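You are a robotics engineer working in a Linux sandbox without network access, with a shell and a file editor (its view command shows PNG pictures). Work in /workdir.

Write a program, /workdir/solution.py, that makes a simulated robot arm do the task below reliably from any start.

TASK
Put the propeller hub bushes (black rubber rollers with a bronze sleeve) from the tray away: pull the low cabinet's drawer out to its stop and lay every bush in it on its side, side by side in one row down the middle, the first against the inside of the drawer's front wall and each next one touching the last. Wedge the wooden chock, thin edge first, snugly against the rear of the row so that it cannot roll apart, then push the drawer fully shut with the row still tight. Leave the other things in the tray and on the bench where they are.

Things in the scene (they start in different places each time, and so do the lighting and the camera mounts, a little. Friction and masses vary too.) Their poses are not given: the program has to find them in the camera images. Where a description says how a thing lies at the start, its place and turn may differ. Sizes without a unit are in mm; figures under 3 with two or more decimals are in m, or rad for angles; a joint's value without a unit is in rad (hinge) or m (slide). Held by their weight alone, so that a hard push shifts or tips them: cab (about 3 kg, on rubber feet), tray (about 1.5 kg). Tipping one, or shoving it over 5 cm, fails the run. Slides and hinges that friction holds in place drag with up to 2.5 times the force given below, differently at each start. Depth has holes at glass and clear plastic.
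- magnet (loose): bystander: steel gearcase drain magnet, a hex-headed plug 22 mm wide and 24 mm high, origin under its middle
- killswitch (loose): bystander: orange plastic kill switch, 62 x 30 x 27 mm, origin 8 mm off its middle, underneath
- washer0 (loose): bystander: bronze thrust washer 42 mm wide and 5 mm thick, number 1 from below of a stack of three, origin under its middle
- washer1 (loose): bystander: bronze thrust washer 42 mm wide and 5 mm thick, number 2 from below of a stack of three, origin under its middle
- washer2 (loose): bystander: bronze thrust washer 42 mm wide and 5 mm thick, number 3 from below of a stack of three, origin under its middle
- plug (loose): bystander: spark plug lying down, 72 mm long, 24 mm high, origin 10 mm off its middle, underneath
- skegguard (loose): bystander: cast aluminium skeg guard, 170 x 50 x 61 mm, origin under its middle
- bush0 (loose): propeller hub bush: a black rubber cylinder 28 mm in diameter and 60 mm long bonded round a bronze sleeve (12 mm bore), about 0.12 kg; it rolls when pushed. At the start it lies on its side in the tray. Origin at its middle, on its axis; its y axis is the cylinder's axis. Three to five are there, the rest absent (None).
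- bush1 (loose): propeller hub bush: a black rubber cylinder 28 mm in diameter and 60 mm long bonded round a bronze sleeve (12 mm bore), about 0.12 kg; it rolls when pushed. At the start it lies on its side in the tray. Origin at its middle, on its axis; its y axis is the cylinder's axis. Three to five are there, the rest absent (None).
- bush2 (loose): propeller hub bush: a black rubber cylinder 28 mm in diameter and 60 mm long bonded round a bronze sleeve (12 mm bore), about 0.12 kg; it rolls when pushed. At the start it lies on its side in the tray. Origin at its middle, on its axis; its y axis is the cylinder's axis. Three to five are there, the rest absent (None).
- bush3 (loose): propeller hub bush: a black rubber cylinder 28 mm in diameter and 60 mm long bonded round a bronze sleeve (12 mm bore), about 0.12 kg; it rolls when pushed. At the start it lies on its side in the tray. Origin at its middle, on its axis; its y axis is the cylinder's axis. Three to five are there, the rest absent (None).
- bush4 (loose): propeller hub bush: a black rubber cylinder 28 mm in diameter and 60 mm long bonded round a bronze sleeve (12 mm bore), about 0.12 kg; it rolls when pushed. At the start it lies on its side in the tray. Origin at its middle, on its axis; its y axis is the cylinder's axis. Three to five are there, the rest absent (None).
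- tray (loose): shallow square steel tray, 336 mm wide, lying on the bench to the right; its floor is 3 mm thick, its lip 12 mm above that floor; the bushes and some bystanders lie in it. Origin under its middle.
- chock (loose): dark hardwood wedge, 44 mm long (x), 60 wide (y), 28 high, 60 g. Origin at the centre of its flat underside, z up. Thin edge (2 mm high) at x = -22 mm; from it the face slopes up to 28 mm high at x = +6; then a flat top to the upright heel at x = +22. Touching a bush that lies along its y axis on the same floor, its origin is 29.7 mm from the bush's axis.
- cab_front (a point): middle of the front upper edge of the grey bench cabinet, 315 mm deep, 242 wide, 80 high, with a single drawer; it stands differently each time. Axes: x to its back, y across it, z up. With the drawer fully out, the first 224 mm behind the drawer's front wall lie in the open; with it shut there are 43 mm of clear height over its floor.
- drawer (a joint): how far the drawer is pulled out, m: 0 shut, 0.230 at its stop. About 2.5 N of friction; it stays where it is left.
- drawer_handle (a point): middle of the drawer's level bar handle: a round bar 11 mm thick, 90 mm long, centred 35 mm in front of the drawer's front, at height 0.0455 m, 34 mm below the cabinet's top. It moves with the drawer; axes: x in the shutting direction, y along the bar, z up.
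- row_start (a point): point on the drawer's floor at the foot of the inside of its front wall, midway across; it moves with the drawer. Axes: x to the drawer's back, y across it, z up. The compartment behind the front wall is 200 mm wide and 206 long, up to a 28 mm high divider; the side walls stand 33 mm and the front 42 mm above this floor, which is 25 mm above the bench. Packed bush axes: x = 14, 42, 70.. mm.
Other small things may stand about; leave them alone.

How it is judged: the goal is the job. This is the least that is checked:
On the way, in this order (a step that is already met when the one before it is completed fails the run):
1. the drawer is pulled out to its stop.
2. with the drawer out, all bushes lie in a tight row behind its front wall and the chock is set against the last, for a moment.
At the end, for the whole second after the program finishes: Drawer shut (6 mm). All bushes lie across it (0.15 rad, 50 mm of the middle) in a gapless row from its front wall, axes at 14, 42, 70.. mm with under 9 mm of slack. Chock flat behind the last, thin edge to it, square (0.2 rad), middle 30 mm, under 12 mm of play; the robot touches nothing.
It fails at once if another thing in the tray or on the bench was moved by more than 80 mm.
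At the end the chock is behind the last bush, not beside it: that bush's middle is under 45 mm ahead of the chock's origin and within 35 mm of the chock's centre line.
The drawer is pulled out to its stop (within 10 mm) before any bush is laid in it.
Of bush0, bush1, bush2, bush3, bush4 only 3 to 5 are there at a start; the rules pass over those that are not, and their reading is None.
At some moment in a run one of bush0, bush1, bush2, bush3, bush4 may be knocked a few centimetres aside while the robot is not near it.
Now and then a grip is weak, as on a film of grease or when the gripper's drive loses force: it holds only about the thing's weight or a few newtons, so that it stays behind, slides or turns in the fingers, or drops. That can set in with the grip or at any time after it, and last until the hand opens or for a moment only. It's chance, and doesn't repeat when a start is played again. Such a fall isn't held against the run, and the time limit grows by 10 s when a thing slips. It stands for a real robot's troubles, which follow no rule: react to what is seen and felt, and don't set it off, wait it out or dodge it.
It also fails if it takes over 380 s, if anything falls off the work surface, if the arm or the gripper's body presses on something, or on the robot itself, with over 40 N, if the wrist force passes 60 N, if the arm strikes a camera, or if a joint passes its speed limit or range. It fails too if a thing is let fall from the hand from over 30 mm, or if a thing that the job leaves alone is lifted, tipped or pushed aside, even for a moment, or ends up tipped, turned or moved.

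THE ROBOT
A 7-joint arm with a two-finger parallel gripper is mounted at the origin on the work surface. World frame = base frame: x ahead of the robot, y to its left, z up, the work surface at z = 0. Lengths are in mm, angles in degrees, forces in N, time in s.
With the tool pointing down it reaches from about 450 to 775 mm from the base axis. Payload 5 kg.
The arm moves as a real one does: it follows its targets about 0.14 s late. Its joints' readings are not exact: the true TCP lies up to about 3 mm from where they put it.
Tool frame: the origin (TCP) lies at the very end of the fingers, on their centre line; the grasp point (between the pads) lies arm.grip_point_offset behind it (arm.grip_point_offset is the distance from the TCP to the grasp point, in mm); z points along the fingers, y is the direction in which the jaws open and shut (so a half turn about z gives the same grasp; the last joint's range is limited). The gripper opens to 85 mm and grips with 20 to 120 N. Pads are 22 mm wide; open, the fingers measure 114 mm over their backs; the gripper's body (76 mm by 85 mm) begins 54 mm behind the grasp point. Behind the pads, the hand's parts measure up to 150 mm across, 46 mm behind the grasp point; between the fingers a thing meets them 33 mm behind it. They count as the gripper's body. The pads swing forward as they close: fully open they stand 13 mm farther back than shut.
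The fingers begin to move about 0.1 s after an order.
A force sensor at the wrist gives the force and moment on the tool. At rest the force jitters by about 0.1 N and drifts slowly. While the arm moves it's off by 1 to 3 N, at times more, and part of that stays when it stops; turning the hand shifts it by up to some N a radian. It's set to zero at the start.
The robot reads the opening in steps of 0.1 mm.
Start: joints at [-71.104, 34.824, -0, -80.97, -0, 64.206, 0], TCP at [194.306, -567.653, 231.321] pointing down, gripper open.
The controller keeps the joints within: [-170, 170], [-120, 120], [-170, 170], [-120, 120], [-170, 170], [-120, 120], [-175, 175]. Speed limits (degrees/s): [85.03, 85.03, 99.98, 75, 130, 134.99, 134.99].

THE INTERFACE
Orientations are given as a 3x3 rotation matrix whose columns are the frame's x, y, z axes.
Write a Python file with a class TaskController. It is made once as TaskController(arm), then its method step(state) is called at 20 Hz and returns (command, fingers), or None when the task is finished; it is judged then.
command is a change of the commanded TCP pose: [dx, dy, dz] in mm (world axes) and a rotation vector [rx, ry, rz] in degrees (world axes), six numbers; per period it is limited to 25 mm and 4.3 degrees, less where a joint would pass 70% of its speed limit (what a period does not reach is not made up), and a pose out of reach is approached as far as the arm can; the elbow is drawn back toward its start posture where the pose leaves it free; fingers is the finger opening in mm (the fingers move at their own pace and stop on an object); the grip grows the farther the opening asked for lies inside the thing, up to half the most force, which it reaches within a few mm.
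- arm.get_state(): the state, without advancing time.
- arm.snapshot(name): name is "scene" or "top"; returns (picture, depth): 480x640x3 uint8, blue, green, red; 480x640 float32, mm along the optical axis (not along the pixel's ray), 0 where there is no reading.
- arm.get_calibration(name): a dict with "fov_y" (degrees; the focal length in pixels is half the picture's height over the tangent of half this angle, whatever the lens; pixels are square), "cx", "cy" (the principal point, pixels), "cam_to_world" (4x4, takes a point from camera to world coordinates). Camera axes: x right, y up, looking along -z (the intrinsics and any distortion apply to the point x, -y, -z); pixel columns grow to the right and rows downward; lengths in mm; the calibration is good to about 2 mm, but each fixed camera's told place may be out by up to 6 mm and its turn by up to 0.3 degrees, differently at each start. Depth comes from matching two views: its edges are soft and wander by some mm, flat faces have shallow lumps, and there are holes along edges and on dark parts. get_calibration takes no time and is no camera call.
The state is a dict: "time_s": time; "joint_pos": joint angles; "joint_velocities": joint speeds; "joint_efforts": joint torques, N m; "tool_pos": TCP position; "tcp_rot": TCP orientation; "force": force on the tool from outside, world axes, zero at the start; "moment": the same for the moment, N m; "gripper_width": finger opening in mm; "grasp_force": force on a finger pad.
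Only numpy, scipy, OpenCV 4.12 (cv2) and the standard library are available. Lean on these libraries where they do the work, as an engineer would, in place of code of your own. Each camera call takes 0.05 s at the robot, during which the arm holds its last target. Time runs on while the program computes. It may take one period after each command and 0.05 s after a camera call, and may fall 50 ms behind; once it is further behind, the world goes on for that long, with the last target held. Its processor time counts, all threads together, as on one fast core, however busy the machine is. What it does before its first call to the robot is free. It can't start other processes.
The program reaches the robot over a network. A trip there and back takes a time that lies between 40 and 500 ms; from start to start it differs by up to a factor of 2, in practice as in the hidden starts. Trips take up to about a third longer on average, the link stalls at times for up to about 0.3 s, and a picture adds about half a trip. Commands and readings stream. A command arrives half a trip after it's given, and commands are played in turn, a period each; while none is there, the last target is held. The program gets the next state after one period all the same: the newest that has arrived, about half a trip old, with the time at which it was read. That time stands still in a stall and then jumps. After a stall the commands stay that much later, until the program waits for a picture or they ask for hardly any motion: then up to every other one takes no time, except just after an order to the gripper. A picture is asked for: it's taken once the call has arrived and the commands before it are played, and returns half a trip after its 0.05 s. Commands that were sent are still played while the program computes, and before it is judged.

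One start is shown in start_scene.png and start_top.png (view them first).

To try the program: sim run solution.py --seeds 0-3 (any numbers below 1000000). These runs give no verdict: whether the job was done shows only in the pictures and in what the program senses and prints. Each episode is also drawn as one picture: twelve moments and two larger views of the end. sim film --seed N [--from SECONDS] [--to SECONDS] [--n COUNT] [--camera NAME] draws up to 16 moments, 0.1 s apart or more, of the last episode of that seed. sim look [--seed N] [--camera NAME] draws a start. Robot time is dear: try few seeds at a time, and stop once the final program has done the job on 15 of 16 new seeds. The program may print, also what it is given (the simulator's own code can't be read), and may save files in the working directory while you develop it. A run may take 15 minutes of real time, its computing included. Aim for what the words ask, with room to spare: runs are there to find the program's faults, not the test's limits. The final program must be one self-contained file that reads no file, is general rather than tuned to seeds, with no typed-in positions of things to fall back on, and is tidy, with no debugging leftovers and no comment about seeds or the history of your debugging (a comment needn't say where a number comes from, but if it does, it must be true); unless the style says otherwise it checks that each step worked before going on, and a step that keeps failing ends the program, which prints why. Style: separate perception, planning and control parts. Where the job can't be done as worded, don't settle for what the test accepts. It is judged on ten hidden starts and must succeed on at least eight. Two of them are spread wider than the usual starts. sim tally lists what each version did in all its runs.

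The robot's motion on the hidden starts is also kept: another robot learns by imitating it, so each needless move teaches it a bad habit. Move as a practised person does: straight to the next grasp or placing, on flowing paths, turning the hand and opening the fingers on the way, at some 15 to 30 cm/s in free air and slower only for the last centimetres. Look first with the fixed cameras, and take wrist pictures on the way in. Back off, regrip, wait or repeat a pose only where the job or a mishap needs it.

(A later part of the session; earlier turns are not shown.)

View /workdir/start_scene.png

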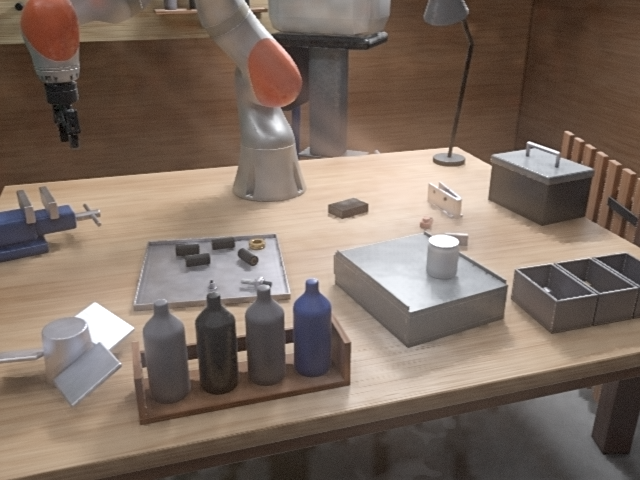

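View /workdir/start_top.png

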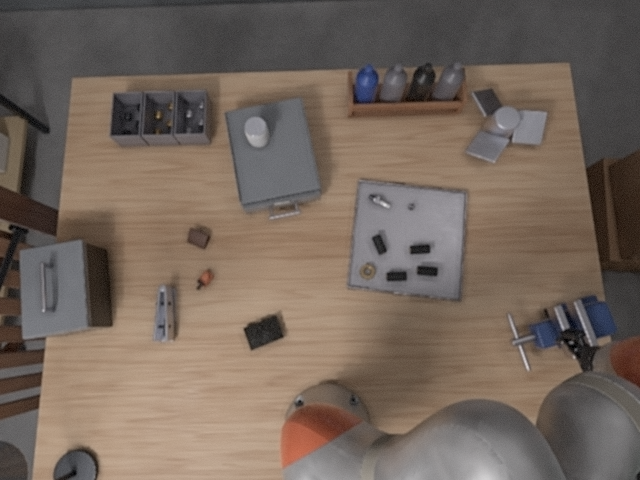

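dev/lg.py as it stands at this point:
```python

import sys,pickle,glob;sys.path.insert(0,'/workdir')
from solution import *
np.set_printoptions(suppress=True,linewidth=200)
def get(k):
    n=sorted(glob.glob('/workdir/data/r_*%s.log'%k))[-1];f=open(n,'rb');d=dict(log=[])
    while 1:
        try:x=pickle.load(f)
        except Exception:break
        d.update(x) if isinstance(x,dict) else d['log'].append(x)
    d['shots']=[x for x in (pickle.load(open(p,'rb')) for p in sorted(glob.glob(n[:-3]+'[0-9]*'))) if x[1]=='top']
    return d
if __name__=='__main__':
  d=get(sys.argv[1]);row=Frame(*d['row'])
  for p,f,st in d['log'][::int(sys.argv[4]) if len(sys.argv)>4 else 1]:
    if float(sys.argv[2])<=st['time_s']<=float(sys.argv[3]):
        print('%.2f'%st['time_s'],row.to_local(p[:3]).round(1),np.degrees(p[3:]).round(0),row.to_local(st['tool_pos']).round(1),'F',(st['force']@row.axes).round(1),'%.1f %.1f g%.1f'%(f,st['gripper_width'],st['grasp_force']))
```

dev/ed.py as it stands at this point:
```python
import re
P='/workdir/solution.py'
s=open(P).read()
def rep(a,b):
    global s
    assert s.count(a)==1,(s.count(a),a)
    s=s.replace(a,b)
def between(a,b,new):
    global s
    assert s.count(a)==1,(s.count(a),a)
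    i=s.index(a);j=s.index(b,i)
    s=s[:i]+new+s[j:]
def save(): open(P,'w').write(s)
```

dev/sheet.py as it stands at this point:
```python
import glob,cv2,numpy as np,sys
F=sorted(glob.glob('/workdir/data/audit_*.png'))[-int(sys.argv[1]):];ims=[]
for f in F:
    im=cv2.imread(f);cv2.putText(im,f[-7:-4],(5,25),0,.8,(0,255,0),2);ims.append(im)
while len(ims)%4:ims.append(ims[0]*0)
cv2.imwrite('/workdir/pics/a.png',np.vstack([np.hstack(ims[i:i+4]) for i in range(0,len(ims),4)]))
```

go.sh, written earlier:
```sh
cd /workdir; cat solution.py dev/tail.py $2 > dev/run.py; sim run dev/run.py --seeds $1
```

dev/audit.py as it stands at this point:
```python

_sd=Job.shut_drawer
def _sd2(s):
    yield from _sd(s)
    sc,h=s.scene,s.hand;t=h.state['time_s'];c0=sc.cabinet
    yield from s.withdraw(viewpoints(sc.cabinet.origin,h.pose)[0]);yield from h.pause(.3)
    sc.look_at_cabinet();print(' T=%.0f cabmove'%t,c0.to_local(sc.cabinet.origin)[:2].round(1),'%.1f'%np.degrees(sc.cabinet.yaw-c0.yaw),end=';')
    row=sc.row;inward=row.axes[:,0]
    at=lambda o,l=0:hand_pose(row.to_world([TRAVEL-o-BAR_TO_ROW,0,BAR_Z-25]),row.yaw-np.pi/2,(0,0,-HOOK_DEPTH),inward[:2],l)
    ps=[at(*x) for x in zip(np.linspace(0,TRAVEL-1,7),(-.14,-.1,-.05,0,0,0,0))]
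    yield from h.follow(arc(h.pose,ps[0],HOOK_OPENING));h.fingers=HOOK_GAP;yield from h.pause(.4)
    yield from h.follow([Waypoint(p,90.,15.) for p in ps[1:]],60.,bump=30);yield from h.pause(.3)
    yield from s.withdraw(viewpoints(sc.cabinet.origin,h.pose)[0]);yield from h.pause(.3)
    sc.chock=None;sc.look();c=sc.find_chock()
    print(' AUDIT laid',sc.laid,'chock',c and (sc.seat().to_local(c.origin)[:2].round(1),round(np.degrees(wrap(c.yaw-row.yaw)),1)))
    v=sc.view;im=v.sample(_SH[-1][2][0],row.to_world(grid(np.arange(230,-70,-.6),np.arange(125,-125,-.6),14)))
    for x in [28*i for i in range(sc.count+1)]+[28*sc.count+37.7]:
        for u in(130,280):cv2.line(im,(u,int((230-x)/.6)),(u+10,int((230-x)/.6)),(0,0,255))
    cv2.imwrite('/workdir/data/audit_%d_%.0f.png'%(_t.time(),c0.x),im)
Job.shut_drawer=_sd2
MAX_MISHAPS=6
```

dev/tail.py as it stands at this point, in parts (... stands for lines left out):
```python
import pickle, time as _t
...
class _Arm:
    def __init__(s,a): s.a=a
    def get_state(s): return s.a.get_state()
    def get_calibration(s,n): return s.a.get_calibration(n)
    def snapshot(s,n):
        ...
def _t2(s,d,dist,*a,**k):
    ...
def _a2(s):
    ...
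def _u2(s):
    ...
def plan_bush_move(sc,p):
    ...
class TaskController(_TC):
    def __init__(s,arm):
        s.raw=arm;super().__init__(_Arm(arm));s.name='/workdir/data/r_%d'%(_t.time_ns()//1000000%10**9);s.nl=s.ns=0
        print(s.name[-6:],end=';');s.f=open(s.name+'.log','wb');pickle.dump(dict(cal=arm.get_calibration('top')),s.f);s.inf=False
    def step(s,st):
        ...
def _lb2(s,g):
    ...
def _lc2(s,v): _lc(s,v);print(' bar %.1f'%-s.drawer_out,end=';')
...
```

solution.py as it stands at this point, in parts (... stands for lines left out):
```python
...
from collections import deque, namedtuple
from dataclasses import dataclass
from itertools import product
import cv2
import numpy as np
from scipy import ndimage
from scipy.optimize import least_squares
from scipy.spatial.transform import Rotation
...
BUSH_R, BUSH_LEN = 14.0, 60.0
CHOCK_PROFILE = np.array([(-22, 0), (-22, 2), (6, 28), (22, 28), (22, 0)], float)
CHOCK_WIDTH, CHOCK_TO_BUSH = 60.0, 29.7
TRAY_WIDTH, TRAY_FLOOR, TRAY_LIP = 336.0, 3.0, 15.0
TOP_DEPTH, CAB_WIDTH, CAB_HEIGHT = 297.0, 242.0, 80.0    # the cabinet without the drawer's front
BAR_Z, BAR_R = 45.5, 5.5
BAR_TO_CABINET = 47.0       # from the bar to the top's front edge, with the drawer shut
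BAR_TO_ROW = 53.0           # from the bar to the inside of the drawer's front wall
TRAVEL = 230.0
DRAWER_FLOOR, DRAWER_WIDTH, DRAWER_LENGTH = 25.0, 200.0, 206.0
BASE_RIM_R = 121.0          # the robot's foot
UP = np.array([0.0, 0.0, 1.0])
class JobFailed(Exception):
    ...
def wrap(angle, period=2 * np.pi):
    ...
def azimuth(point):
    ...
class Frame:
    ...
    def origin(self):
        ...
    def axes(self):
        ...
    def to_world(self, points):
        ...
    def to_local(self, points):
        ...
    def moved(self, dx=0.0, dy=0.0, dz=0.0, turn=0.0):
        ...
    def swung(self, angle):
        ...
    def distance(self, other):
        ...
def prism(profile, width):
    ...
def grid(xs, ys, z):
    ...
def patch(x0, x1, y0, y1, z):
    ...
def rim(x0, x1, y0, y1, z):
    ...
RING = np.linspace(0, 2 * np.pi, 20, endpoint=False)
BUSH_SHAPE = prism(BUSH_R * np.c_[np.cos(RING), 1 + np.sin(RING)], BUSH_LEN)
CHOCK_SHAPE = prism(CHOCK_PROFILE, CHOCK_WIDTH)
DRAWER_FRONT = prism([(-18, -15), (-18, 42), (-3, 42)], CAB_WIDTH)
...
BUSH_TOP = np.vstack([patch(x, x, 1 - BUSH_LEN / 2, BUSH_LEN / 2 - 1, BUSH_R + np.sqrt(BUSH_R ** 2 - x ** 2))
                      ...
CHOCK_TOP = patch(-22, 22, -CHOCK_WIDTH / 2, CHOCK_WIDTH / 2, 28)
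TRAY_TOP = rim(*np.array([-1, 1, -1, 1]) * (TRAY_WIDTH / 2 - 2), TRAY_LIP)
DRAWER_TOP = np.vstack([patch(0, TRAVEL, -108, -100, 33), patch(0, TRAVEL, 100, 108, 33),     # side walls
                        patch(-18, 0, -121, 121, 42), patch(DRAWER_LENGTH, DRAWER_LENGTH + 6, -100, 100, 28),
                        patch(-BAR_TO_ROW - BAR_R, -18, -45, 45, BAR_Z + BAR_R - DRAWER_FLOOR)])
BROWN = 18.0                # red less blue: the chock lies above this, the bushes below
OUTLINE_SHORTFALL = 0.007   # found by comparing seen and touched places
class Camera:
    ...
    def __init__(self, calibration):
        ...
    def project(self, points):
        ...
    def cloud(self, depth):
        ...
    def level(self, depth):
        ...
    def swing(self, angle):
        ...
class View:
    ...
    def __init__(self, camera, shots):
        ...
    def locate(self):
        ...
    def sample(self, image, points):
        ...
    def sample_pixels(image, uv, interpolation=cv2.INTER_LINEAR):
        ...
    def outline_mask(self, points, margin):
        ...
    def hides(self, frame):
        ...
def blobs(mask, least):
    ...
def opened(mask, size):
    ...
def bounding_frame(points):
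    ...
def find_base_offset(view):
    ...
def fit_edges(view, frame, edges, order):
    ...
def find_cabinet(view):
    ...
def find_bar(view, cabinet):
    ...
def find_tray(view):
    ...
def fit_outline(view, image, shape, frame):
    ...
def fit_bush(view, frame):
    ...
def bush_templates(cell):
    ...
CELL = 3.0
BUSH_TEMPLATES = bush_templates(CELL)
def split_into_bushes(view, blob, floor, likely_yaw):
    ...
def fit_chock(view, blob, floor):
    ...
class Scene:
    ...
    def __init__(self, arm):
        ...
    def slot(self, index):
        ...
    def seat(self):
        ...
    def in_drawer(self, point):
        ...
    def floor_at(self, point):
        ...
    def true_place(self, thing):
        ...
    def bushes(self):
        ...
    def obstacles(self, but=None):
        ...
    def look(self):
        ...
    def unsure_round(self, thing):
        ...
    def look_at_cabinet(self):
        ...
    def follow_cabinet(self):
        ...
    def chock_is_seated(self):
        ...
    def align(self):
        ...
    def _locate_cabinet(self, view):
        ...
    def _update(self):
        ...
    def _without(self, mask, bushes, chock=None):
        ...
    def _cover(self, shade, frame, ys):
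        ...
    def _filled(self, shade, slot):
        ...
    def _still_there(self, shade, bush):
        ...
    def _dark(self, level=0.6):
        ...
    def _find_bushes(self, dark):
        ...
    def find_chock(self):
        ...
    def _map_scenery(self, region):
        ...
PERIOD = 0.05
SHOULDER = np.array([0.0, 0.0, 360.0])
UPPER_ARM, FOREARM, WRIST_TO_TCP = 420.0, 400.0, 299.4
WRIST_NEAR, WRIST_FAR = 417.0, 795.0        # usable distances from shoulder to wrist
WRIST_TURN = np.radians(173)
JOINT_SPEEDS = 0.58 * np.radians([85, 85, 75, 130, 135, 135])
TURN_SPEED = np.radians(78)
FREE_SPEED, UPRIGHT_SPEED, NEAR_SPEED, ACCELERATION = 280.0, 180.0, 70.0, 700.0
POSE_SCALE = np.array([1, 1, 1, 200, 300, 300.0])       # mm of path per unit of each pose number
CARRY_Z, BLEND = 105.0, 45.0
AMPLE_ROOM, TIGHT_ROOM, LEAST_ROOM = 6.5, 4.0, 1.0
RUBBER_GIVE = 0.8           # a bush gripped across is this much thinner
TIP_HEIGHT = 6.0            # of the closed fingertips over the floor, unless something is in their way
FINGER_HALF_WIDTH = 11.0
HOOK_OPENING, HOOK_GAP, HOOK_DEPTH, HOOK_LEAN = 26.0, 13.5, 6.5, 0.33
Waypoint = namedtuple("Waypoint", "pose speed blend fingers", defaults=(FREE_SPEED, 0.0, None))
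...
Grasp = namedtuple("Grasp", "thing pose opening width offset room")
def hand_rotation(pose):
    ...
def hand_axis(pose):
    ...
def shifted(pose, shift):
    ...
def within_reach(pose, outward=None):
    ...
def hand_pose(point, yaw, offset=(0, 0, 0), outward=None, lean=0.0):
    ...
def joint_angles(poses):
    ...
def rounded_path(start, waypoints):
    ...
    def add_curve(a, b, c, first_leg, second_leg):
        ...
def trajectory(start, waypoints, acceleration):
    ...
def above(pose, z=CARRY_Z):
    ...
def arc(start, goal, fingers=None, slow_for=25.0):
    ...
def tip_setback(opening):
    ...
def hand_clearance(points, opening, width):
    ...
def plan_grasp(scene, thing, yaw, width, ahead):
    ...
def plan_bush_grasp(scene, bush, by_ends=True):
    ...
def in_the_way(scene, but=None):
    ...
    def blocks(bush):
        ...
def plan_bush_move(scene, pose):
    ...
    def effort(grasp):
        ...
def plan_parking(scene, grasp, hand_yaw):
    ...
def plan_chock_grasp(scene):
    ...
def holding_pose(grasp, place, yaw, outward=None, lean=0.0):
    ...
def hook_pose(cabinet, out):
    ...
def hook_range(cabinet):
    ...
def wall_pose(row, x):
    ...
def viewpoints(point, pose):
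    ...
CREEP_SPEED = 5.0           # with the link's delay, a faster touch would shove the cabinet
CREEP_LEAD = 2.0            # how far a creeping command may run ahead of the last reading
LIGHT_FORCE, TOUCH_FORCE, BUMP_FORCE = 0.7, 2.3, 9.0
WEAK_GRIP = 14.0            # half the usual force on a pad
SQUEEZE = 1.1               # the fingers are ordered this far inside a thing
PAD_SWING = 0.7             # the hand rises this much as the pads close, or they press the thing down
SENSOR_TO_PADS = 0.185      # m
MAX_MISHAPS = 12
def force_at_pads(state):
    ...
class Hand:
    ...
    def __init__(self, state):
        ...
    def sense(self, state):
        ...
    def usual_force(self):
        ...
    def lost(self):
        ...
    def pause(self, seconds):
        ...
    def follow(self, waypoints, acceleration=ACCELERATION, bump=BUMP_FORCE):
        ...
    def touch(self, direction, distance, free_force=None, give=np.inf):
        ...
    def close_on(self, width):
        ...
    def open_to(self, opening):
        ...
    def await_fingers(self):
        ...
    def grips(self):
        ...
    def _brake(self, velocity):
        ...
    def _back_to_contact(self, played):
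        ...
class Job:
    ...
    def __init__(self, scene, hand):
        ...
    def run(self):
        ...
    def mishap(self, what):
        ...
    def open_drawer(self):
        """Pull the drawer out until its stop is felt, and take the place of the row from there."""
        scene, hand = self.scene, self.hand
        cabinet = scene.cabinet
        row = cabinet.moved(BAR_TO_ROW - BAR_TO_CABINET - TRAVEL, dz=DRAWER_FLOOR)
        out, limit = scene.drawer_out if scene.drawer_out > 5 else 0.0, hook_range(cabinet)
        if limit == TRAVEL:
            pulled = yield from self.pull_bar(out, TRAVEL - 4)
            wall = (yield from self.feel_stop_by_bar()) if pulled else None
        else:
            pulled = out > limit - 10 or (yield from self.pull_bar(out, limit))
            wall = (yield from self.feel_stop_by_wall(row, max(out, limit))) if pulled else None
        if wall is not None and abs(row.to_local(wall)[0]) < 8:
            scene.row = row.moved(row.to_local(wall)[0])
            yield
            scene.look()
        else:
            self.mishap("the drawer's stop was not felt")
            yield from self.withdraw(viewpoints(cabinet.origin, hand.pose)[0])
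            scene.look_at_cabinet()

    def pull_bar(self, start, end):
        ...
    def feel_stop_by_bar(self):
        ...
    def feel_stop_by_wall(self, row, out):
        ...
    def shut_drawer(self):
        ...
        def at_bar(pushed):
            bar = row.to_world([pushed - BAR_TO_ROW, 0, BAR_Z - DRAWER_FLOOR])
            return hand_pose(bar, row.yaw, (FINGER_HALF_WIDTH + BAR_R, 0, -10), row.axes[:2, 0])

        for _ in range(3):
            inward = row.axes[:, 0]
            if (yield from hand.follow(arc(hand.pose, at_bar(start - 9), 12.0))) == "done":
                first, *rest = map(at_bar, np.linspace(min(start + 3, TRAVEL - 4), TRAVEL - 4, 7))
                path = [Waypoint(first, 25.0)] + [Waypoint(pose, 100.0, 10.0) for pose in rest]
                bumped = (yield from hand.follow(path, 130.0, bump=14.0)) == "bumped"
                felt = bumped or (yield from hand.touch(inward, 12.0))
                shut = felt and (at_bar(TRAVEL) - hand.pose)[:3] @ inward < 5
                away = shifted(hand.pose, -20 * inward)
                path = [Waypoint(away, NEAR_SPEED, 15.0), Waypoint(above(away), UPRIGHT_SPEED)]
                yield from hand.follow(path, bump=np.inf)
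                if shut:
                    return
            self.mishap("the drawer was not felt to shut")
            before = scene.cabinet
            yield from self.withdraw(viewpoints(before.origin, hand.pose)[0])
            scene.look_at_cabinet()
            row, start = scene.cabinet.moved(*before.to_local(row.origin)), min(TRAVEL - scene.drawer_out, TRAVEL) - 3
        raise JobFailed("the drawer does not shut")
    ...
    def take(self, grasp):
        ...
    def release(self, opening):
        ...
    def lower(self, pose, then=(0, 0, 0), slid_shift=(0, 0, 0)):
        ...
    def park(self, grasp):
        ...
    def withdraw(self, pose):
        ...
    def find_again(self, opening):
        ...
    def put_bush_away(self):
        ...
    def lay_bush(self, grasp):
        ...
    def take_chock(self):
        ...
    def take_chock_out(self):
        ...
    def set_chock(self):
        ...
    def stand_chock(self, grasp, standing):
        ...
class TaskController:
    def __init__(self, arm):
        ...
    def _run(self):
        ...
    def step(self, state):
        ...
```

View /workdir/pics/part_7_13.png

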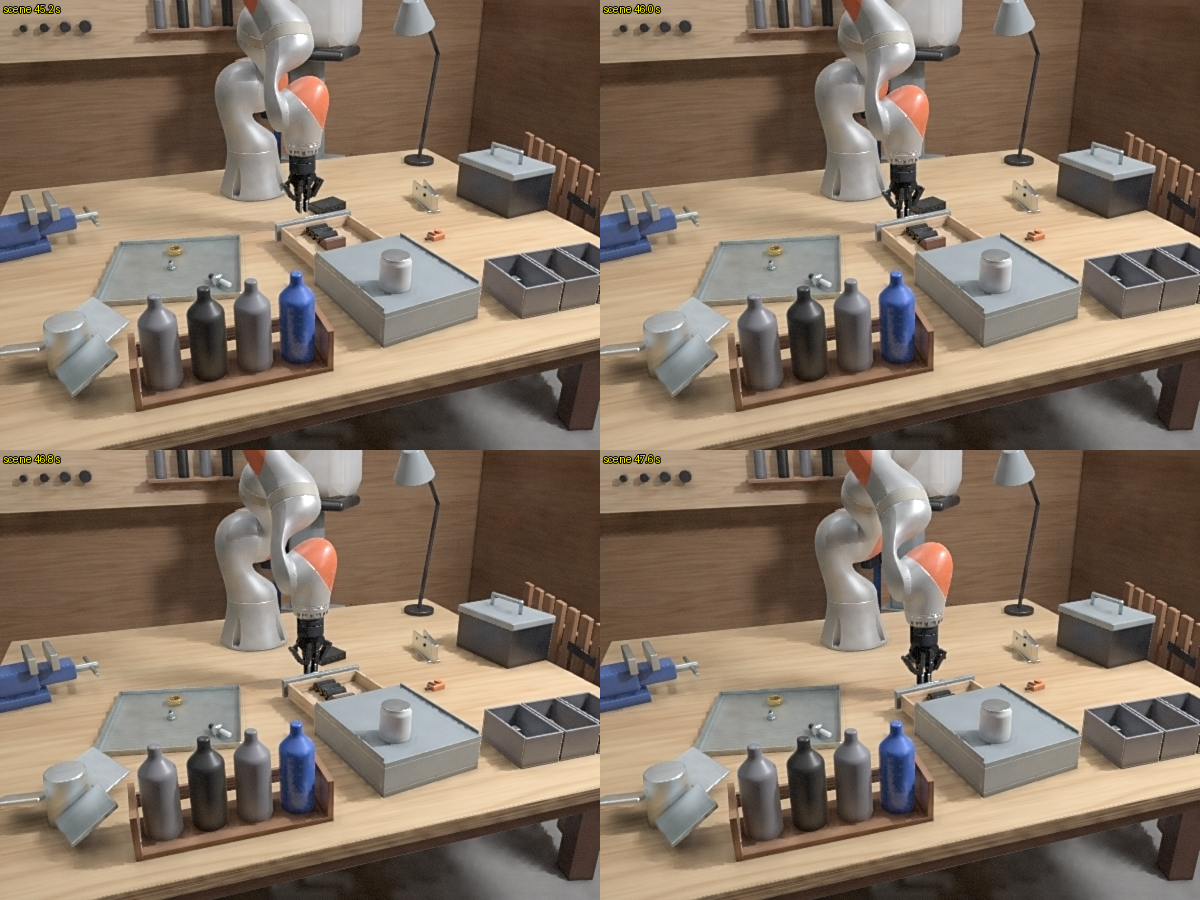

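```bash
cd /workdir/dev; python3 lg.py 802003 18.9 20.3 2 | cut -c1-150; echo; python3 lg.py 802003 24.8 26.4 2 | cut -c1-150; echo;  python3 lg.py 802003 30 32.2 3 | cut -c1-150; echo; python3 lg.py 802123 37.5 39.6 2 | cut -c1-150
```

```text
18.99 [ -74.6 -243.4  -20.5] [64.  0.  0.] [ -74.5 -243.4   -9. ] F [-0.  -0.   0.5] 58.9 76.0 g0.0
19.35 [ -74.6 -243.4  -20.5] [64.  0.  0.] [ -74.5 -243.4  -20.2] F [-1.9  2.4 15.4] 58.9 59.4 g26.9
19.44 [ -74.6 -243.4  -17. ] [64.  0.  0.] [ -74.5 -243.4  -20.2] F [-2.   2.9 16.5] 58.9 59.4 g27.3
19.55 [ -74.6 -243.4   -6.6] [64.  0.  0.] [ -74.5 -243.5  -20.3] F [0.1 0.5 2.5] 58.9 59.4 g27.8
19.65 [ -74.6 -243.4    7.4] [64.  0.  0.] [ -74.6 -243.4  -20.1] F [ 0.5 -0.2 -1.4] 58.9 59.8 g7.3
19.75 [ -74.6 -243.4   15.2] [64.  0.  0.] [ -74.6 -243.4  -16.6] F [ 0.9  0.1 -2. ] 58.9 59.8 g5.9
19.85 [ -74.6 -243.4   17.6] [64.  0.  0.] [ -74.7 -243.4   -7.6] F [ 0.2  0.2 -0.8] 58.9 59.8 g3.7
19.95 [ -74.6 -243.4   22.3] [64.  0.  0.] [ -74.5 -243.5    3.8] F [0.8 0.2 1.5] 58.9 59.0 g0.0
20.05 [ -74.6 -243.4   24.8] [64.  0.  0.] [ -74.4 -243.5   12. ] F [0.8 0.7 0.7] 58.9 58.9 g0.0
20.15 [ -74.6 -243.4   25.4] [64.  0.  0.] [ -74.5 -243.5   16.8] F [ 0.4  0.3 -0. ] 76.0 58.9 g0.0
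20.25 [ -74.6 -243.4   25.4] [64.  0.  0.] [ -74.5 -243.5   21. ] F [ 0.5 -0.5  0.2] 76.0 58.9 g0.0

24.87 [ -77.2 -244.5  -17.7] [65.  0.  0.] [ -77.2 -244.4    6.5] F [ 0.5 -0.3 -0.7] 76.0 76.0 g0.0
24.97 [ -77.2 -244.5  -21.2] [65.  0.  0.] [ -77.2 -244.5   -1.7] F [1.1 0.2 0.5] 76.0 76.0 g0.0
25.07 [ -77.2 -244.5  -20.5] [65.  0.  0.] [ -77.2 -244.5   -9. ] F [ 0.9  0.1 -0.3] 58.9 76.0 g0.0
25.43 [ -77.2 -244.5  -20.5] [65.  0.  0.] [ -77.2 -244.5  -20.2] F [-2.   2.3 15.5] 58.9 59.4 g27.2
25.52 [ -77.2 -244.5  -17. ] [65.  0.  0.] [ -77.2 -244.5  -20.2] F [-2.4  2.6 16.7] 58.9 59.4 g27.6
25.62 [ -77.2 -244.5   -6.5] [65.  0.  0.] [ -77.1 -244.5  -20.3] F [0.1 0.4 2.3] 58.9 59.4 g28.1
25.73 [ -77.2 -244.5    7.6] [65.  0.  0.] [ -77.2 -244.5  -20.1] F [ 0.5  0.1 -0.9] 58.9 59.9 g4.3
25.82 [ -77.2 -244.5   15.5] [65.  0.  0.] [ -77.3 -244.4  -16.6] F [-0.3  0.3 -1.3] 58.9 59.9 g2.0
25.93 [ -77.2 -244.5   17.9] [65.  0.  0.] [ -77.2 -244.5   -7.4] F [ 0.6  0.6 -1.1] 58.9 59.9 g1.0
26.02 [ -77.2 -244.5   22.7] [65.  0.  0.] [ -77.2 -244.5    4. ] F [-0.1 -0.5  0.8] 58.9 59.0 g0.0
26.12 [ -77.2 -244.5   25.3] [65.  0.  0.] [ -77.1 -244.6   12.3] F [0.6 0.3 1.3] 58.9 58.9 g0.0
26.23 [ -77.2 -244.5   25.8] [65.  0.  0.] [ -77.1 -244.5   17.2] F [0.9 0.5 0.1] 76.0 58.9 g0.0
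26.32 [ -77.2 -244.5   25.8] [65.  0.  0.] [ -77.2 -244.5   21.3] F [0.9 0.  0.1] 76.0 58.9 g0.0

30.14 [ -41.2 -172.4   96.1] [65.  0.  0.] [ -0.6 -94.5 113.8] F [ 0.9  1.1 -0.1] 76.0 76.0 g0.0
30.29 [ -59.8 -208.7   87.9] [65.  0.  0.] [ -19.1 -130.7  105.6] F [-0.7 -0.8 -0.2] 76.0 76.0 g0.0
30.44 [ -73.  -234.4   70.7] [65.  0.  0.] [ -37.7 -166.8   97.5] F [-0.5 -0.7  0.7] 76.0 76.0 g0.0
30.59 [ -77.6 -243.3   46.3] [65.  0.  0.] [ -55.9 -202.6   88.6] F [-0.1 -2.5  1.4] 76.0 76.0 g0.0
30.74 [ -77.9 -244.    19.8] [65.  0.  0.] [ -69.8 -229.2   72.9] F [ 0.8 -1.3 -0.3] 76.0 76.0 g0.0
30.89 [ -77.9 -244.     3. ] [65.  0.  0.] [ -76.  -241.    49.9] F [-0.2 -0.7 -0.1] 76.0 76.0 g0.0
31.04 [ -77.9 -244.    -7.4] [65.  0.  0.] [ -77.6 -243.7   24.6] F [-0.  -0.7 -0.2] 76.0 76.0 g0.0
31.19 [ -77.9 -244.   -17.8] [65.  0.  0.] [ -77.9 -244.     6.4] F [-0.   0.7  0.1] 76.0 76.0 g0.0
31.34 [ -77.9 -244.   -20.5] [65.  0.  0.] [ -77.9 -244.1   -5.4] F [-0.3  0.1 -0.5] 58.9 76.0 g0.0
31.75 [ -77.9 -244.   -20.5] [65.  0.  0.] [ -77.9 -244.1  -20.2] F [-1.8  1.6 16. ] 58.9 59.4 g27.2
31.90 [ -77.9 -244.   -12.8] [65.  0.  0.] [ -77.9 -244.2  -20.2] F [-2.6  1.9 17.5] 58.9 59.4 g27.6
32.05 [ -77.9 -244.     9.6] [65.  0.  0.] [ -77.9 -244.1  -19.8] F [ 0.4  0.3 -2. ] 58.9 59.4 g27.9
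32.20 [ -77.9 -244.    36.3] [65.  0.  0.] [ -78.  -243.9  -12.9] F [ 1.1 -0.3 -2.6] 58.9 59.4 g28.1

37.55 [109.8  -0.    3.6] [6. 0. 0.] [109.9  -0.1  22.5] F [-0.4 -0.2 -0.9] 58.9 59.4 g28.0
37.65 [107.3  -0.    2.5] [6. 0. 0.] [109.9  -0.   15.7] F [-0.6 -0.3 -0.5] 58.9 59.4 g28.0
37.75 [105.   -0.    2.5] [6. 0. 0.] [109.9  -0.   10.3] F [-1.1 -0.2 -0.8] 58.9 59.4 g28.0
37.85 [105.   -0.    2.5] [6. 0. 0.] [109.7  -0.    6.1] F [-0.8 -0.5 -1.4] 58.9 59.4 g28.0
37.95 [105.   -0.    2.5] [6. 0. 0.] [108.2  -0.    3.5] F [-0.8  0.  -0.9] 58.9 59.4 g28.0
38.05 [104.8  -0.    2.5] [6. 0. 0.] [106.3  -0.    2.8] F [-0.2 -0.6  1.2] 58.9 59.4 g28.3
38.15 [104.3  -0.    2.5] [6. 0. 0.] [105.6   0.    2.7] F [ 0.4 -0.3  3.2] 58.9 59.4 g28.4
38.25 [103.8  -0.    2.5] [6. 0. 0.] [105.4  -0.    2.7] F [ 0.9 -0.3  3.6] 58.9 59.4 g28.5
38.35 [103.3  -0.    2.5] [6. 0. 0.] [105.2   0.    2.7] F [ 0.9 -0.5  3.6] 58.9 59.4 g28.5
38.45 [102.8   0.    2.5] [6. 0. 0.] [104.8   0.    2.7] F [ 0.8 -0.5  3.6] 58.9 59.4 g28.5
38.55 [102.3   0.    2.5] [6. 0. 0.] [104.3   0.    2.7] F [ 1.1 -0.   3.6] 58.9 59.4 g28.5
38.65 [102.3   0.    2.5] [6. 0. 0.] [103.8   0.    2.7] F [ 0.8 -0.4  3.4] 58.9 59.4 g28.5
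38.75 [102.3   0.    2.5] [6. 0. 0.] [103.3   0.    2.7] F [ 0.8 -0.2  3.4] 58.9 59.4 g28.5
38.85 [102.3   0.    2.5] [6. 0. 0.] [102.9   0.    2.7] F [ 0.8 -0.3  3.5] 58.9 59.4 g28.5
38.95 [102.3   0.    2.5] [6. 0. 0.] [102.6   0.    2.7] F [ 0.5 -0.3  3.4] 58.9 59.4 g28.5
39.05 [102.3   0.    2.5] [6. 0. 0.] [102.6   0.    2.7] F [ 0.9 -0.1  3.4] 76.0 59.4 g28.5
```

```bash
cd /workdir/dev; cat > e24.py <<'EOF'
from ed import *
rep('''                away = shifted(hand.pose, -20 * inward)
                path = [Waypoint(away, NEAR_SPEED, 15.0), Waypoint(above(away), UPRIGHT_SPEED)]
                yield from hand.follow(path, bump=np.inf)
''','''                yield from hand.follow([Waypoint(shifted(hand.pose, 25 * (UP - inward)), UPRIGHT_SPEED)], bump=np.inf)
''')
rep('''            row, start = scene.cabinet.moved(*before.to_local(row.origin)), min(TRAVEL - scene.drawer_out, TRAVEL) - 3
''','''            row = scene.cabinet.moved(*before.to_local(row.origin))
            start = TRAVEL - max(scene.drawer_out, 0) - 3
''')
rep('''        out, limit = scene.drawer_out if scene.drawer_out > 5 else 0.0, hook_range(cabinet)
''','''        out = scene.drawer_out if scene.drawer_out > 5 else 0.0
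        limit = hook_range(cabinet)
''')
save()
EOF
python3 e24.py; cd ..; python3 -m pyflakes solution.py; awk 'length>120{print FILENAME": "FNR": "length}' solution.py; wc -l solution.py; python3 - <<'EOF'
import re,collections
s=open('/workdir/solution.py').read()
c=collections.Counter(re.findall(r'[A-Za-z_]\w+',s))
names=set(re.findall(r'def (\w+)',s))|set(re.findall(r'\b([A-Z][A-Z_]{2,})\b',s))|set(re.findall(r'self\.(\w+) =',s))
print([n for n in names if c[n]<2])
EOF
sed -n '/    def look(self)/,/def look_at_cab/p;/^def hook_pose/,/^def viewpoints/p;/# ---- the drawer/,/# ---- taking/p' solution.py
```

```text
1365 solution.py
['BORDER_REPLICATE', 'MORPH_OPEN', 'INTER_CUBIC', 'BORDER_CONSTANT', 'INTER_LINEAR', 'MORPH_ELLIPSE']
    def look(self):
        """Update the row and the loose bushes; what has moved is watched until it lies still."""
        for _ in range(8):
            before = self.loose
            self._update()
            moved = [bush for bush in self.loose if all(bush.distance(old) >= 4 for old in before)]
            if not moved:
                break
            self.stale |= self.in_tray & any(bush.z == TRAY_FLOOR for bush in moved)
        if self.stale.any() and self.chock:
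            near_arm = cv2.dilate(np.uint8((self.view.height > 40) | (self.view.depth == 0)), np.ones((21, 21))) > 0
            self._map_scenery(self.stale & ~near_arm)
            self.stale &= near_arm

    def unsure_round(self, thing):
        """Whether the scenery round a thing may have moved since it was last seen."""
        return self.stale[self.view.outline_mask(thing.to_world(rim(-30, 30, -50, 50, 14)), 0)].any()

    def look_at_cabinet(self):
def hook_pose(cabinet, out):
    """The fingers either side of the bar, with the drawer this far out."""
    lean = np.interp(out, (0, 40, 115), (-0.14, -0.1, 0))      # at first away from the cabinet, to clear its top
    bar = cabinet.to_world([-BAR_TO_CABINET - out, 0, BAR_Z])
    return hand_pose(bar, cabinet.yaw - np.pi / 2, (0, 0, -HOOK_DEPTH), cabinet.axes[:2, 0], lean)


def hook_range(cabinet):
    """How far out the drawer can be pulled by its bar.

    Close to the base the hand has to lean so far that a finger would wedge behind the bar."""
    if np.linalg.norm(hook_pose(cabinet, TRAVEL)[4:]) < HOOK_LEAN:
        return TRAVEL
    outs = np.arange(115, TRAVEL - 24, 5)
    return max((out for out in outs if np.linalg.norm(hook_pose(cabinet, out)[4:]) < HOOK_LEAN), default=outs[0])


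def wall_pose(row, x):
    """The side of the fingertips just below the front wall's top, `x` behind the row's start."""
    return hand_pose(row.to_world([x, 0, 30]), row.yaw, (-FINGER_HALF_WIDTH, 0, 0), row.axes[:2, 0])


def viewpoints(point, pose):
    # ---- the drawer ----

    def open_drawer(self):
        """Pull the drawer out until its stop is felt, and take the place of the row from there."""
        scene, hand = self.scene, self.hand
        cabinet = scene.cabinet
        row = cabinet.moved(BAR_TO_ROW - BAR_TO_CABINET - TRAVEL, dz=DRAWER_FLOOR)
        out = scene.drawer_out if scene.drawer_out > 5 else 0.0
        limit = hook_range(cabinet)
        if limit == TRAVEL:
            pulled = yield from self.pull_bar(out, TRAVEL - 4)
            wall = (yield from self.feel_stop_by_bar()) if pulled else None
        else:
            pulled = out > limit - 10 or (yield from self.pull_bar(out, limit))
            wall = (yield from self.feel_stop_by_wall(row, max(out, limit))) if pulled else None
        if wall is not None and abs(row.to_local(wall)[0]) < 8:
            scene.row = row.moved(row.to_local(wall)[0])
            yield
            scene.look()
        else:
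            self.mishap("the drawer's stop was not felt")
            yield from self.withdraw(viewpoints(cabinet.origin, hand.pose)[0])
            scene.look_at_cabinet()

    def pull_bar(self, start, end):
        """Hook the bar loosely, so that it can slide in the fingers, and pull.  Returns whether that went well."""
        hand = self.hand
        poses = [hook_pose(self.scene.cabinet, out) for out in np.linspace(start, max(end, start), 7)]
        if (yield from hand.follow(arc(hand.pose, poses[0], HOOK_OPENING))) != "done":
            return False
        hand.fingers = HOOK_GAP
        yield from hand.pause(0.15)
        path = [Waypoint(pose, 170.0, 15.0) for pose in poses[1:]]
        return (yield from hand.follow(path, 350.0, bump=14.0)) == "done"

    def feel_stop_by_bar(self):
        """Returns a point on the inside of the front wall, or None if no stop was felt."""
        hand, inward = self.hand, self.scene.cabinet.axes[:, 0]
        if not (yield from hand.touch(-inward, 11.0)):
            return None
        axis = hand_axis(hand.pose)
        slack = (hand.state["gripper_width"] / 2 - BAR_R) / axis[2]
        hand.pose = shifted(hand.pose, inward * slack)
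        return hand.pose[:3] + HOOK_DEPTH * axis + BAR_TO_ROW * inward

    def feel_stop_by_wall(self, row, out):
        """Pull the rest of the way by the inside of the front wall.  Returns as `feel_stop_by_bar`."""
        hand, inward = self.hand, row.axes[:, 0]
        hand.fingers = HOOK_GAP + 2
        result = yield from hand.follow(arc(hand.pose, wall_pose(row, TRAVEL - out + 14)))
        if result == "done":
            result = yield from hand.follow([Waypoint(wall_pose(row, 4), 30.0)], bump=14.0)
        if result != "done" or not (yield from hand.touch(-inward, 12.0)):
            return None
        wall = hand.pose[:3] + hand_rotation(hand.pose).apply((-FINGER_HALF_WIDTH, 0, 0))
        hand.pose = shifted(hand.pose, 2 * inward)
        return wall

    def shut_drawer(self):
        """Push on the bar with the side of the fingers, braking gently so that the row stays tight."""
        scene, hand = self.scene, self.hand
        row, start = scene.row, 0.0

        def at_bar(pushed):
            bar = row.to_world([pushed - BAR_TO_ROW, 0, BAR_Z - DRAWER_FLOOR])
            return hand_pose(bar, row.yaw, (FINGER_HALF_WIDTH + BAR_R, 0, -10), row.axes[:2, 0])

        for _ in range(3):
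            inward = row.axes[:, 0]
            if (yield from hand.follow(arc(hand.pose, at_bar(start - 9), 12.0))) == "done":
                first, *rest = map(at_bar, np.linspace(min(start + 3, TRAVEL - 4), TRAVEL - 4, 7))
                path = [Waypoint(first, 25.0)] + [Waypoint(pose, 100.0, 10.0) for pose in rest]
                bumped = (yield from hand.follow(path, 130.0, bump=14.0)) == "bumped"
                felt = bumped or (yield from hand.touch(inward, 12.0))
                shut = felt and (at_bar(TRAVEL) - hand.pose)[:3] @ inward < 5
                yield from hand.follow([Waypoint(shifted(hand.pose, 25 * (UP - inward)), UPRIGHT_SPEED)], bump=np.inf)
                if shut:
                    return
            self.mishap("the drawer was not felt to shut")
            before = scene.cabinet
            yield from self.withdraw(viewpoints(before.origin, hand.pose)[0])
            scene.look_at_cabinet()
            row = scene.cabinet.moved(*before.to_local(row.origin))
            start = TRAVEL - max(scene.drawer_out, 0) - 3
        raise JobFailed("the drawer does not shut")

    # ---- taking and leaving things ----
```

```bash
cd /workdir/dev; cat > audit.py <<'EOF'

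_sd=Job.shut_drawer
def _sd2(s):
    yield from _sd(s)
    sc,h=s.scene,s.hand;t=h.state['time_s'];c0=sc.cabinet
    yield from h.pause(1.2)
    print(' T=%.0f F=%.1f'%(t,np.linalg.norm(h.forces[-1]-h.usual_force())),end=';')
    shut=sc.arm.snapshot('scene')[0]
    row=sc.row;inward=row.axes[:,0];cab=row.moved(TRAVEL+BAR_TO_CABINET-BAR_TO_ROW,dz=-25)
    ps=[hook_pose(cab,x) for x in np.linspace(0,min(TRAVEL-1,hook_range(cab)),7)]
    yield from h.follow(arc(h.pose,ps[0],HOOK_OPENING));h.fingers=HOOK_GAP;yield from h.pause(.4)
    yield from h.follow([Waypoint(p,90.,15.) for p in ps[1:]],60.,bump=30);yield from h.pause(.3)
    side=sc.arm.snapshot('scene')[0]
    yield from s.withdraw(viewpoints(sc.cabinet.origin,h.pose)[0]);yield from h.pause(.3)
    sc.chock=None;sc.look();c=sc.find_chock()
    print(' AUDIT laid',sc.laid,'chock',c and (sc.seat().to_local(c.origin)[:2].round(1),round(np.degrees(wrap(c.yaw-row.yaw)),1)))
    v=sc.view;im=v.sample(_SH[-1][2][0],row.to_world(grid(np.arange(230,-70,-.6),np.arange(125,-125,-.6),14)))
    for x in [28*i for i in range(sc.count+1)]+[28*sc.count+37.7]:
        for u in(130,280):cv2.line(im,(u,int((230-x)/.6)),(u+10,int((230-x)/.6)),(0,0,255))
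    u,w=Camera(sc.arm.get_calibration('scene')).project(row.to_world([90,0,14])).astype(int)
    crop=lambda p:cv2.resize(p[w-45:w+45,u-60:u+60],(208,156),interpolation=cv2.INTER_CUBIC)
    u2,w2=Camera(sc.arm.get_calibration('scene')).project(row.to_world([TRAVEL,0,30])).astype(int)
    a=crop(side);u,w=u2,w2;b=crop(shut)
    im=np.vstack([im[:,:416],np.hstack([a,b])])
    cv2.imwrite('/workdir/data/audit_%d_%.0f.png'%(_t.time(),c0.x),im)
Job.shut_drawer=_sd2
EOF
sed -i "s|_t.time_ns()//1000000%10\*\*9|_t.time_ns()//1000000%10**9*100+np.random.default_rng().integers(100)|" tail.py
md5sum ../solution.py; bash go.sh 100-103 dev/audit.py; python3 sheet.py 4
```

View /workdir/pics/a.png

```text
1cba1d4652827a10ac5cca52e3193ac4  ../solution.py
seed 100: ran (86.78 s, 0.32 s of it while the program computed)
  peaks (forces smoothed over 0.04 s; joint_speed as a share of its limit): {'wrist_N': 20.51, 'joint_speed': 0.57}
  printed:
    249800; bar 0.2; 7s out 6.7; look3 laid 0 loose 5 -> 5 [0.0, 0.0, 0.0, 41.1, 3.2] []
     n 5 cab 721 138 dx -1.5; 15s down 16.5; 19s out MISS 4.3;19.7 s: a bush was not felt to touch firmly; the next picture of the row decides
     look6 laid 1 loose 4 -> 4 [0.0, 0.0, 0.0, 3.8] []
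    (e11.3) align -0.12 deg; 26s out 2.5; look8 laid 2 loose 3 -> 3 [0.0, 0.0, 3.9] []
    (e2.5) 34s out 2.8;(e2.2) 41s down 13.6; 45s out 12.4;(e1.6) 55s out 3.0;(e2.0) 64s down 1.3; 65s out 3.7; 72s in 4.4; T=74 F=0.1; AUDIT laid 5 chock (array([ 3.5, -1.1]), np.float64(-1.1))
    Done: 5 bushes laid and chocked, drawer shut.
     peaks [9, 12, 0, 8, 8, 14, 6, 10, 14, 4, 14]
seed 101: ran (77.37 s, 0.3 s of it while the program computed)
  peaks (forces smoothed over 0.04 s; joint_speed as a share of its limit): {'wrist_N': 19.61, 'joint_speed': 0.58}
  printed:
    243954; bar -2.6; 7s out 7.3; n 4 cab 726 129 dx -2.0; 16s out 2.3;(e4.2) align -0.01 deg; 24s out 0.7;(e4.3) 32s out 0.3; look9 laid 3 loose 1 -> 1 [172.1] []
    (e4.7)
     grasp [ 412. -412.    4.] room 2.9 72.0 [ -6.   0. -13.] True
     37s down MISS 25.0; 46s out 1.0;(e4.0) 54s down 1.7; 55s out 4.1; 62s in 4.3; T=64 F=0.1; AUDIT laid 4 chock (array([ 3.7, -0.1]), np.float64(-0.3))
    Done: 4 bushes laid and chocked, drawer shut.
     peaks [9, 12, 10, 10, 2, 9, 19, 4, 17]
seed 102: ran (67.09 s, 0.29 s of it while the program computed)
  peaks (forces smoothed over 0.04 s; joint_speed as a share of its limit): {'wrist_N': 18.42, 'joint_speed': 0.57}
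  printed:
    240891; bar 1.4; 7s out 8.8; n 3 cab 714 101 dx -3.5; 15s out 0.9;(e5.6) look6 laid 0 loose 1 -> 2 [566.5, 0.0] [([180.0, 24.0], 0)]
     22s out 0.7;(e5.8) 28s out 0.3;(e6.2) 36s out 2.5;(e4.0) 44s down 2.0; 45s out 6.3; 52s in 4.5; T=54 F=0.1; look16 laid 0 loose 0 -> 3 [] [([42.0, 0.0], 0), ([70.0, -0.0], 0), ([24.0, 0.0], 0)]
     AUDIT laid 0 chock (array([5.7, 2.2]), np.float64(0.1))
    Done: 3 bushes laid and chocked, drawer shut.
     peaks [9, 9, 5, 7, 8, 17, 4, 16]
seed 103: ran (101.17 s, 0.29 s of it while the program computed)
  peaks (forces smoothed over 0.04 s; joint_speed as a share of its limit): {'wrist_N': 20.09, 'joint_speed': 0.57}
  printed:
    237095; bar -0.2; 7s out 7.9; n 4 cab 706 53 dx -2.6; 15s out 2.7;(e3.8) align -0.21 deg; 22s out 1.5;(e3.5) look8 laid 0 loose 1 -> 3 [423.4, 372.1, 0.0] [([42.0, 0.0], 0), ([17.0, -47.0], 0)]
    26.3 s: the row has been disturbed
    
     grasp [536.   6.  26.] room 6.4 76.0 [ -6.   0. -13.] False
    29.6 s: a bush has to be set aside first
    
     grasp [521. -49.  26.] room 4.0 68.0 [ -2.   0. -13.] True
     36s out 0.5;(e4.5) 43s out 2.2;(e2.8) 50s down 14.9; 54s out 10.7;(e3.3) 64s down 13.2; 67s out 12.5;(e1.5) 78s down 2.1; 79s out 4.3; 86s in 4.6; T=88 F=0.1; AUDIT laid 4 chock (array([5.2, 0.2]), np.float64(-0.5))
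    Done: 4 bushes laid and chocked, drawer shut.
     peaks [9, 12, 8, 9, 11, 13, 9, 16, 8, 19, 4, 17]
seed 100 drawn, picture: /workdir/pics/film_43_100.png
seed 101 drawn, picture: /workdir/pics/film_43_101.png
seed 102 drawn, picture: /workdir/pics/film_43_102.png
seed 103 drawn, picture: /workdir/pics/film_43_103.png
4 run
```

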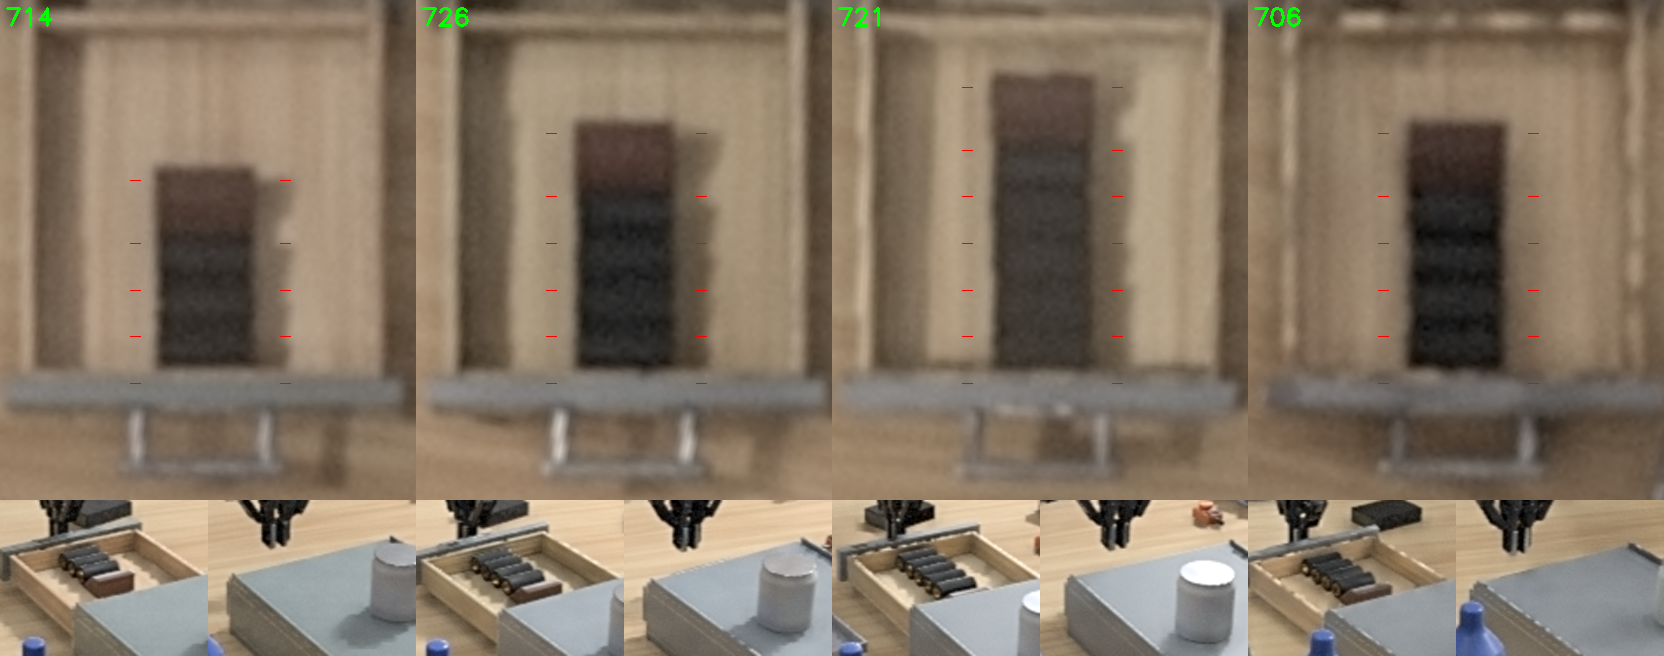

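```bash
cd /workdir/dev; bash go.sh 104-107 dev/audit.py; python3 sheet.py 4
```

View /workdir/pics/a.png

```text
seed 104: ran (98.65 s, 0.35 s of it while the program computed)
  peaks (forces smoothed over 0.04 s; joint_speed as a share of its limit): {'wrist_N': 20.13, 'joint_speed': 0.57}
  printed:
    265179; bar -0.6; 7s out 8.9; n 5 cab 746 83 dx -3.6; 15s out 2.8;(e3.7) align -0.23 deg; 22s out 0.8;(e4.2) 30s out 2.5;(e2.5)38.5 s: a bush met something on its way
     look11 laid 3 loose 1 -> 2 [0.0, 144.5] []
     look13 laid 2 loose 1 -> 2 [455.0, 0.0] [([85.0, -0.0], 1)]
    47.1 s: the row has been disturbed
     52s out MISS 2.5;53.0 s: a bush was not felt to touch firmly; the next picture of the row decides
    (e2.5) 59s out -0.4;(e5.4) 67s out -1.0;(e6.0) 76s down 1.2; 77s out 2.5; 84s in 4.4; T=85 F=0.1; look25 laid 0 loose 0 -> 5 [] [([42.0, -0.0], 0), ([70.0, -0.0], 0), ([98.0, 0.0], 0), ([126.0, 0.0], 0), ([25.0, -4.0], 0)]
     AUDIT laid 0 chock (array([6.7, 0.3]), np.float64(0.1))
    Done: 5 bushes laid and chocked, drawer shut.
     peaks [8, 10, 9, 6, 1, 4, 5, 14, 4, 13]
seed 105: ran (64.44 s, 0.27 s of it while the program computed)
  peaks (forces smoothed over 0.04 s; joint_speed as a share of its limit): {'wrist_N': 20.51, 'joint_speed': 0.55}
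  printed:
    279716; bar -1.6; 7s out 5.2; n 3 cab 671 97 dx 0.2; 16s out 4.7;(e1.8) align 0.20 deg; 24s out 2.1;(e2.9) 32s out 2.2;(e2.8) 41s down 1.4; 42s out -0.1; 48s in 4.7; T=51 F=0.1; AUDIT laid 3 chock (array([2.7, 0.7]), np.float64(-0.3))
    Done: 3 bushes laid and chocked, drawer shut.
     peaks [9, 13, 12, 10, 20, 4, 18]
seed 106: ran (91.81 s, 0.32 s of it while the program computed)
  peaks (forces smoothed over 0.04 s; joint_speed as a share of its limit): {'wrist_N': 20.36, 'joint_speed': 0.57}
  printed:
    270066; bar -3.1; 7s out 7.8; n 4 cab 696 123 dx -2.5; 16s out 1.7;(e4.8) align 0.07 deg; 23s out 2.4;(e2.6)27.9 s: a bush slipped from the fingers
     look9 laid 2 loose 1 -> 2 [0.0, 143.0] []
     36s out 1.1;(e3.9) 44s out 2.9;(e2.1) look15 laid 2 loose 0 -> 2 [] [([98.0, -0.0], 0), ([173.0, 0.0], 1)]
    49.5 s: the row has been disturbed
     look17 laid 2 loose 2 -> 2 [0.0, 4.4] [([98.0, -0.0], 0), ([177.0, 2.0], -10)]
     look18 laid 2 loose 2 -> 2 [0.0, 4.4] [([98.0, -0.0], 0), ([173.0, 0.0], -1)]
     56s out -2.3;(e7.3) 60s out 2.4;(e2.6) 68s down 2.3; 70s out 4.5; 77s in 4.4; T=79 F=0.1; AUDIT laid 4 chock (array([ 4., -0.]), np.float64(0.7))
    Done: 4 bushes laid and chocked, drawer shut.
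     peaks [9, 11, 2, 2, 7, 17, 7, 21, 4, 16]
seed 107: ran (60.61 s, 0.22 s of it while the program computed)
  peaks (forces smoothed over 0.04 s; joint_speed as a share of its limit): {'wrist_N': 19.98, 'joint_speed': 0.57}
  printed:
    289880; bar -1.9; 7s out 5.7; n 3 cab 626 115 dx -0.2; 14s out 5.2;(e1.3) align -0.12 deg; 22s out 1.9;(e3.1) 30s out 2.2;(e2.8) 37s down 2.1; 38s out 4.2; 45s in 4.8; T=47 F=0.1; AUDIT laid 3 chock (array([4.3, 0.3]), np.float64(-0.9))
    Done: 3 bushes laid and chocked, drawer shut.
     peaks [11, 10, 8, 8, 19, 4, 14]
seed 104 drawn, picture: /workdir/pics/film_47_104.png
seed 105 drawn, picture: /workdir/pics/film_47_105.png
seed 106 drawn, picture: /workdir/pics/film_47_106.png
seed 107 drawn, picture: /workdir/pics/film_47_107.png
4 run
```

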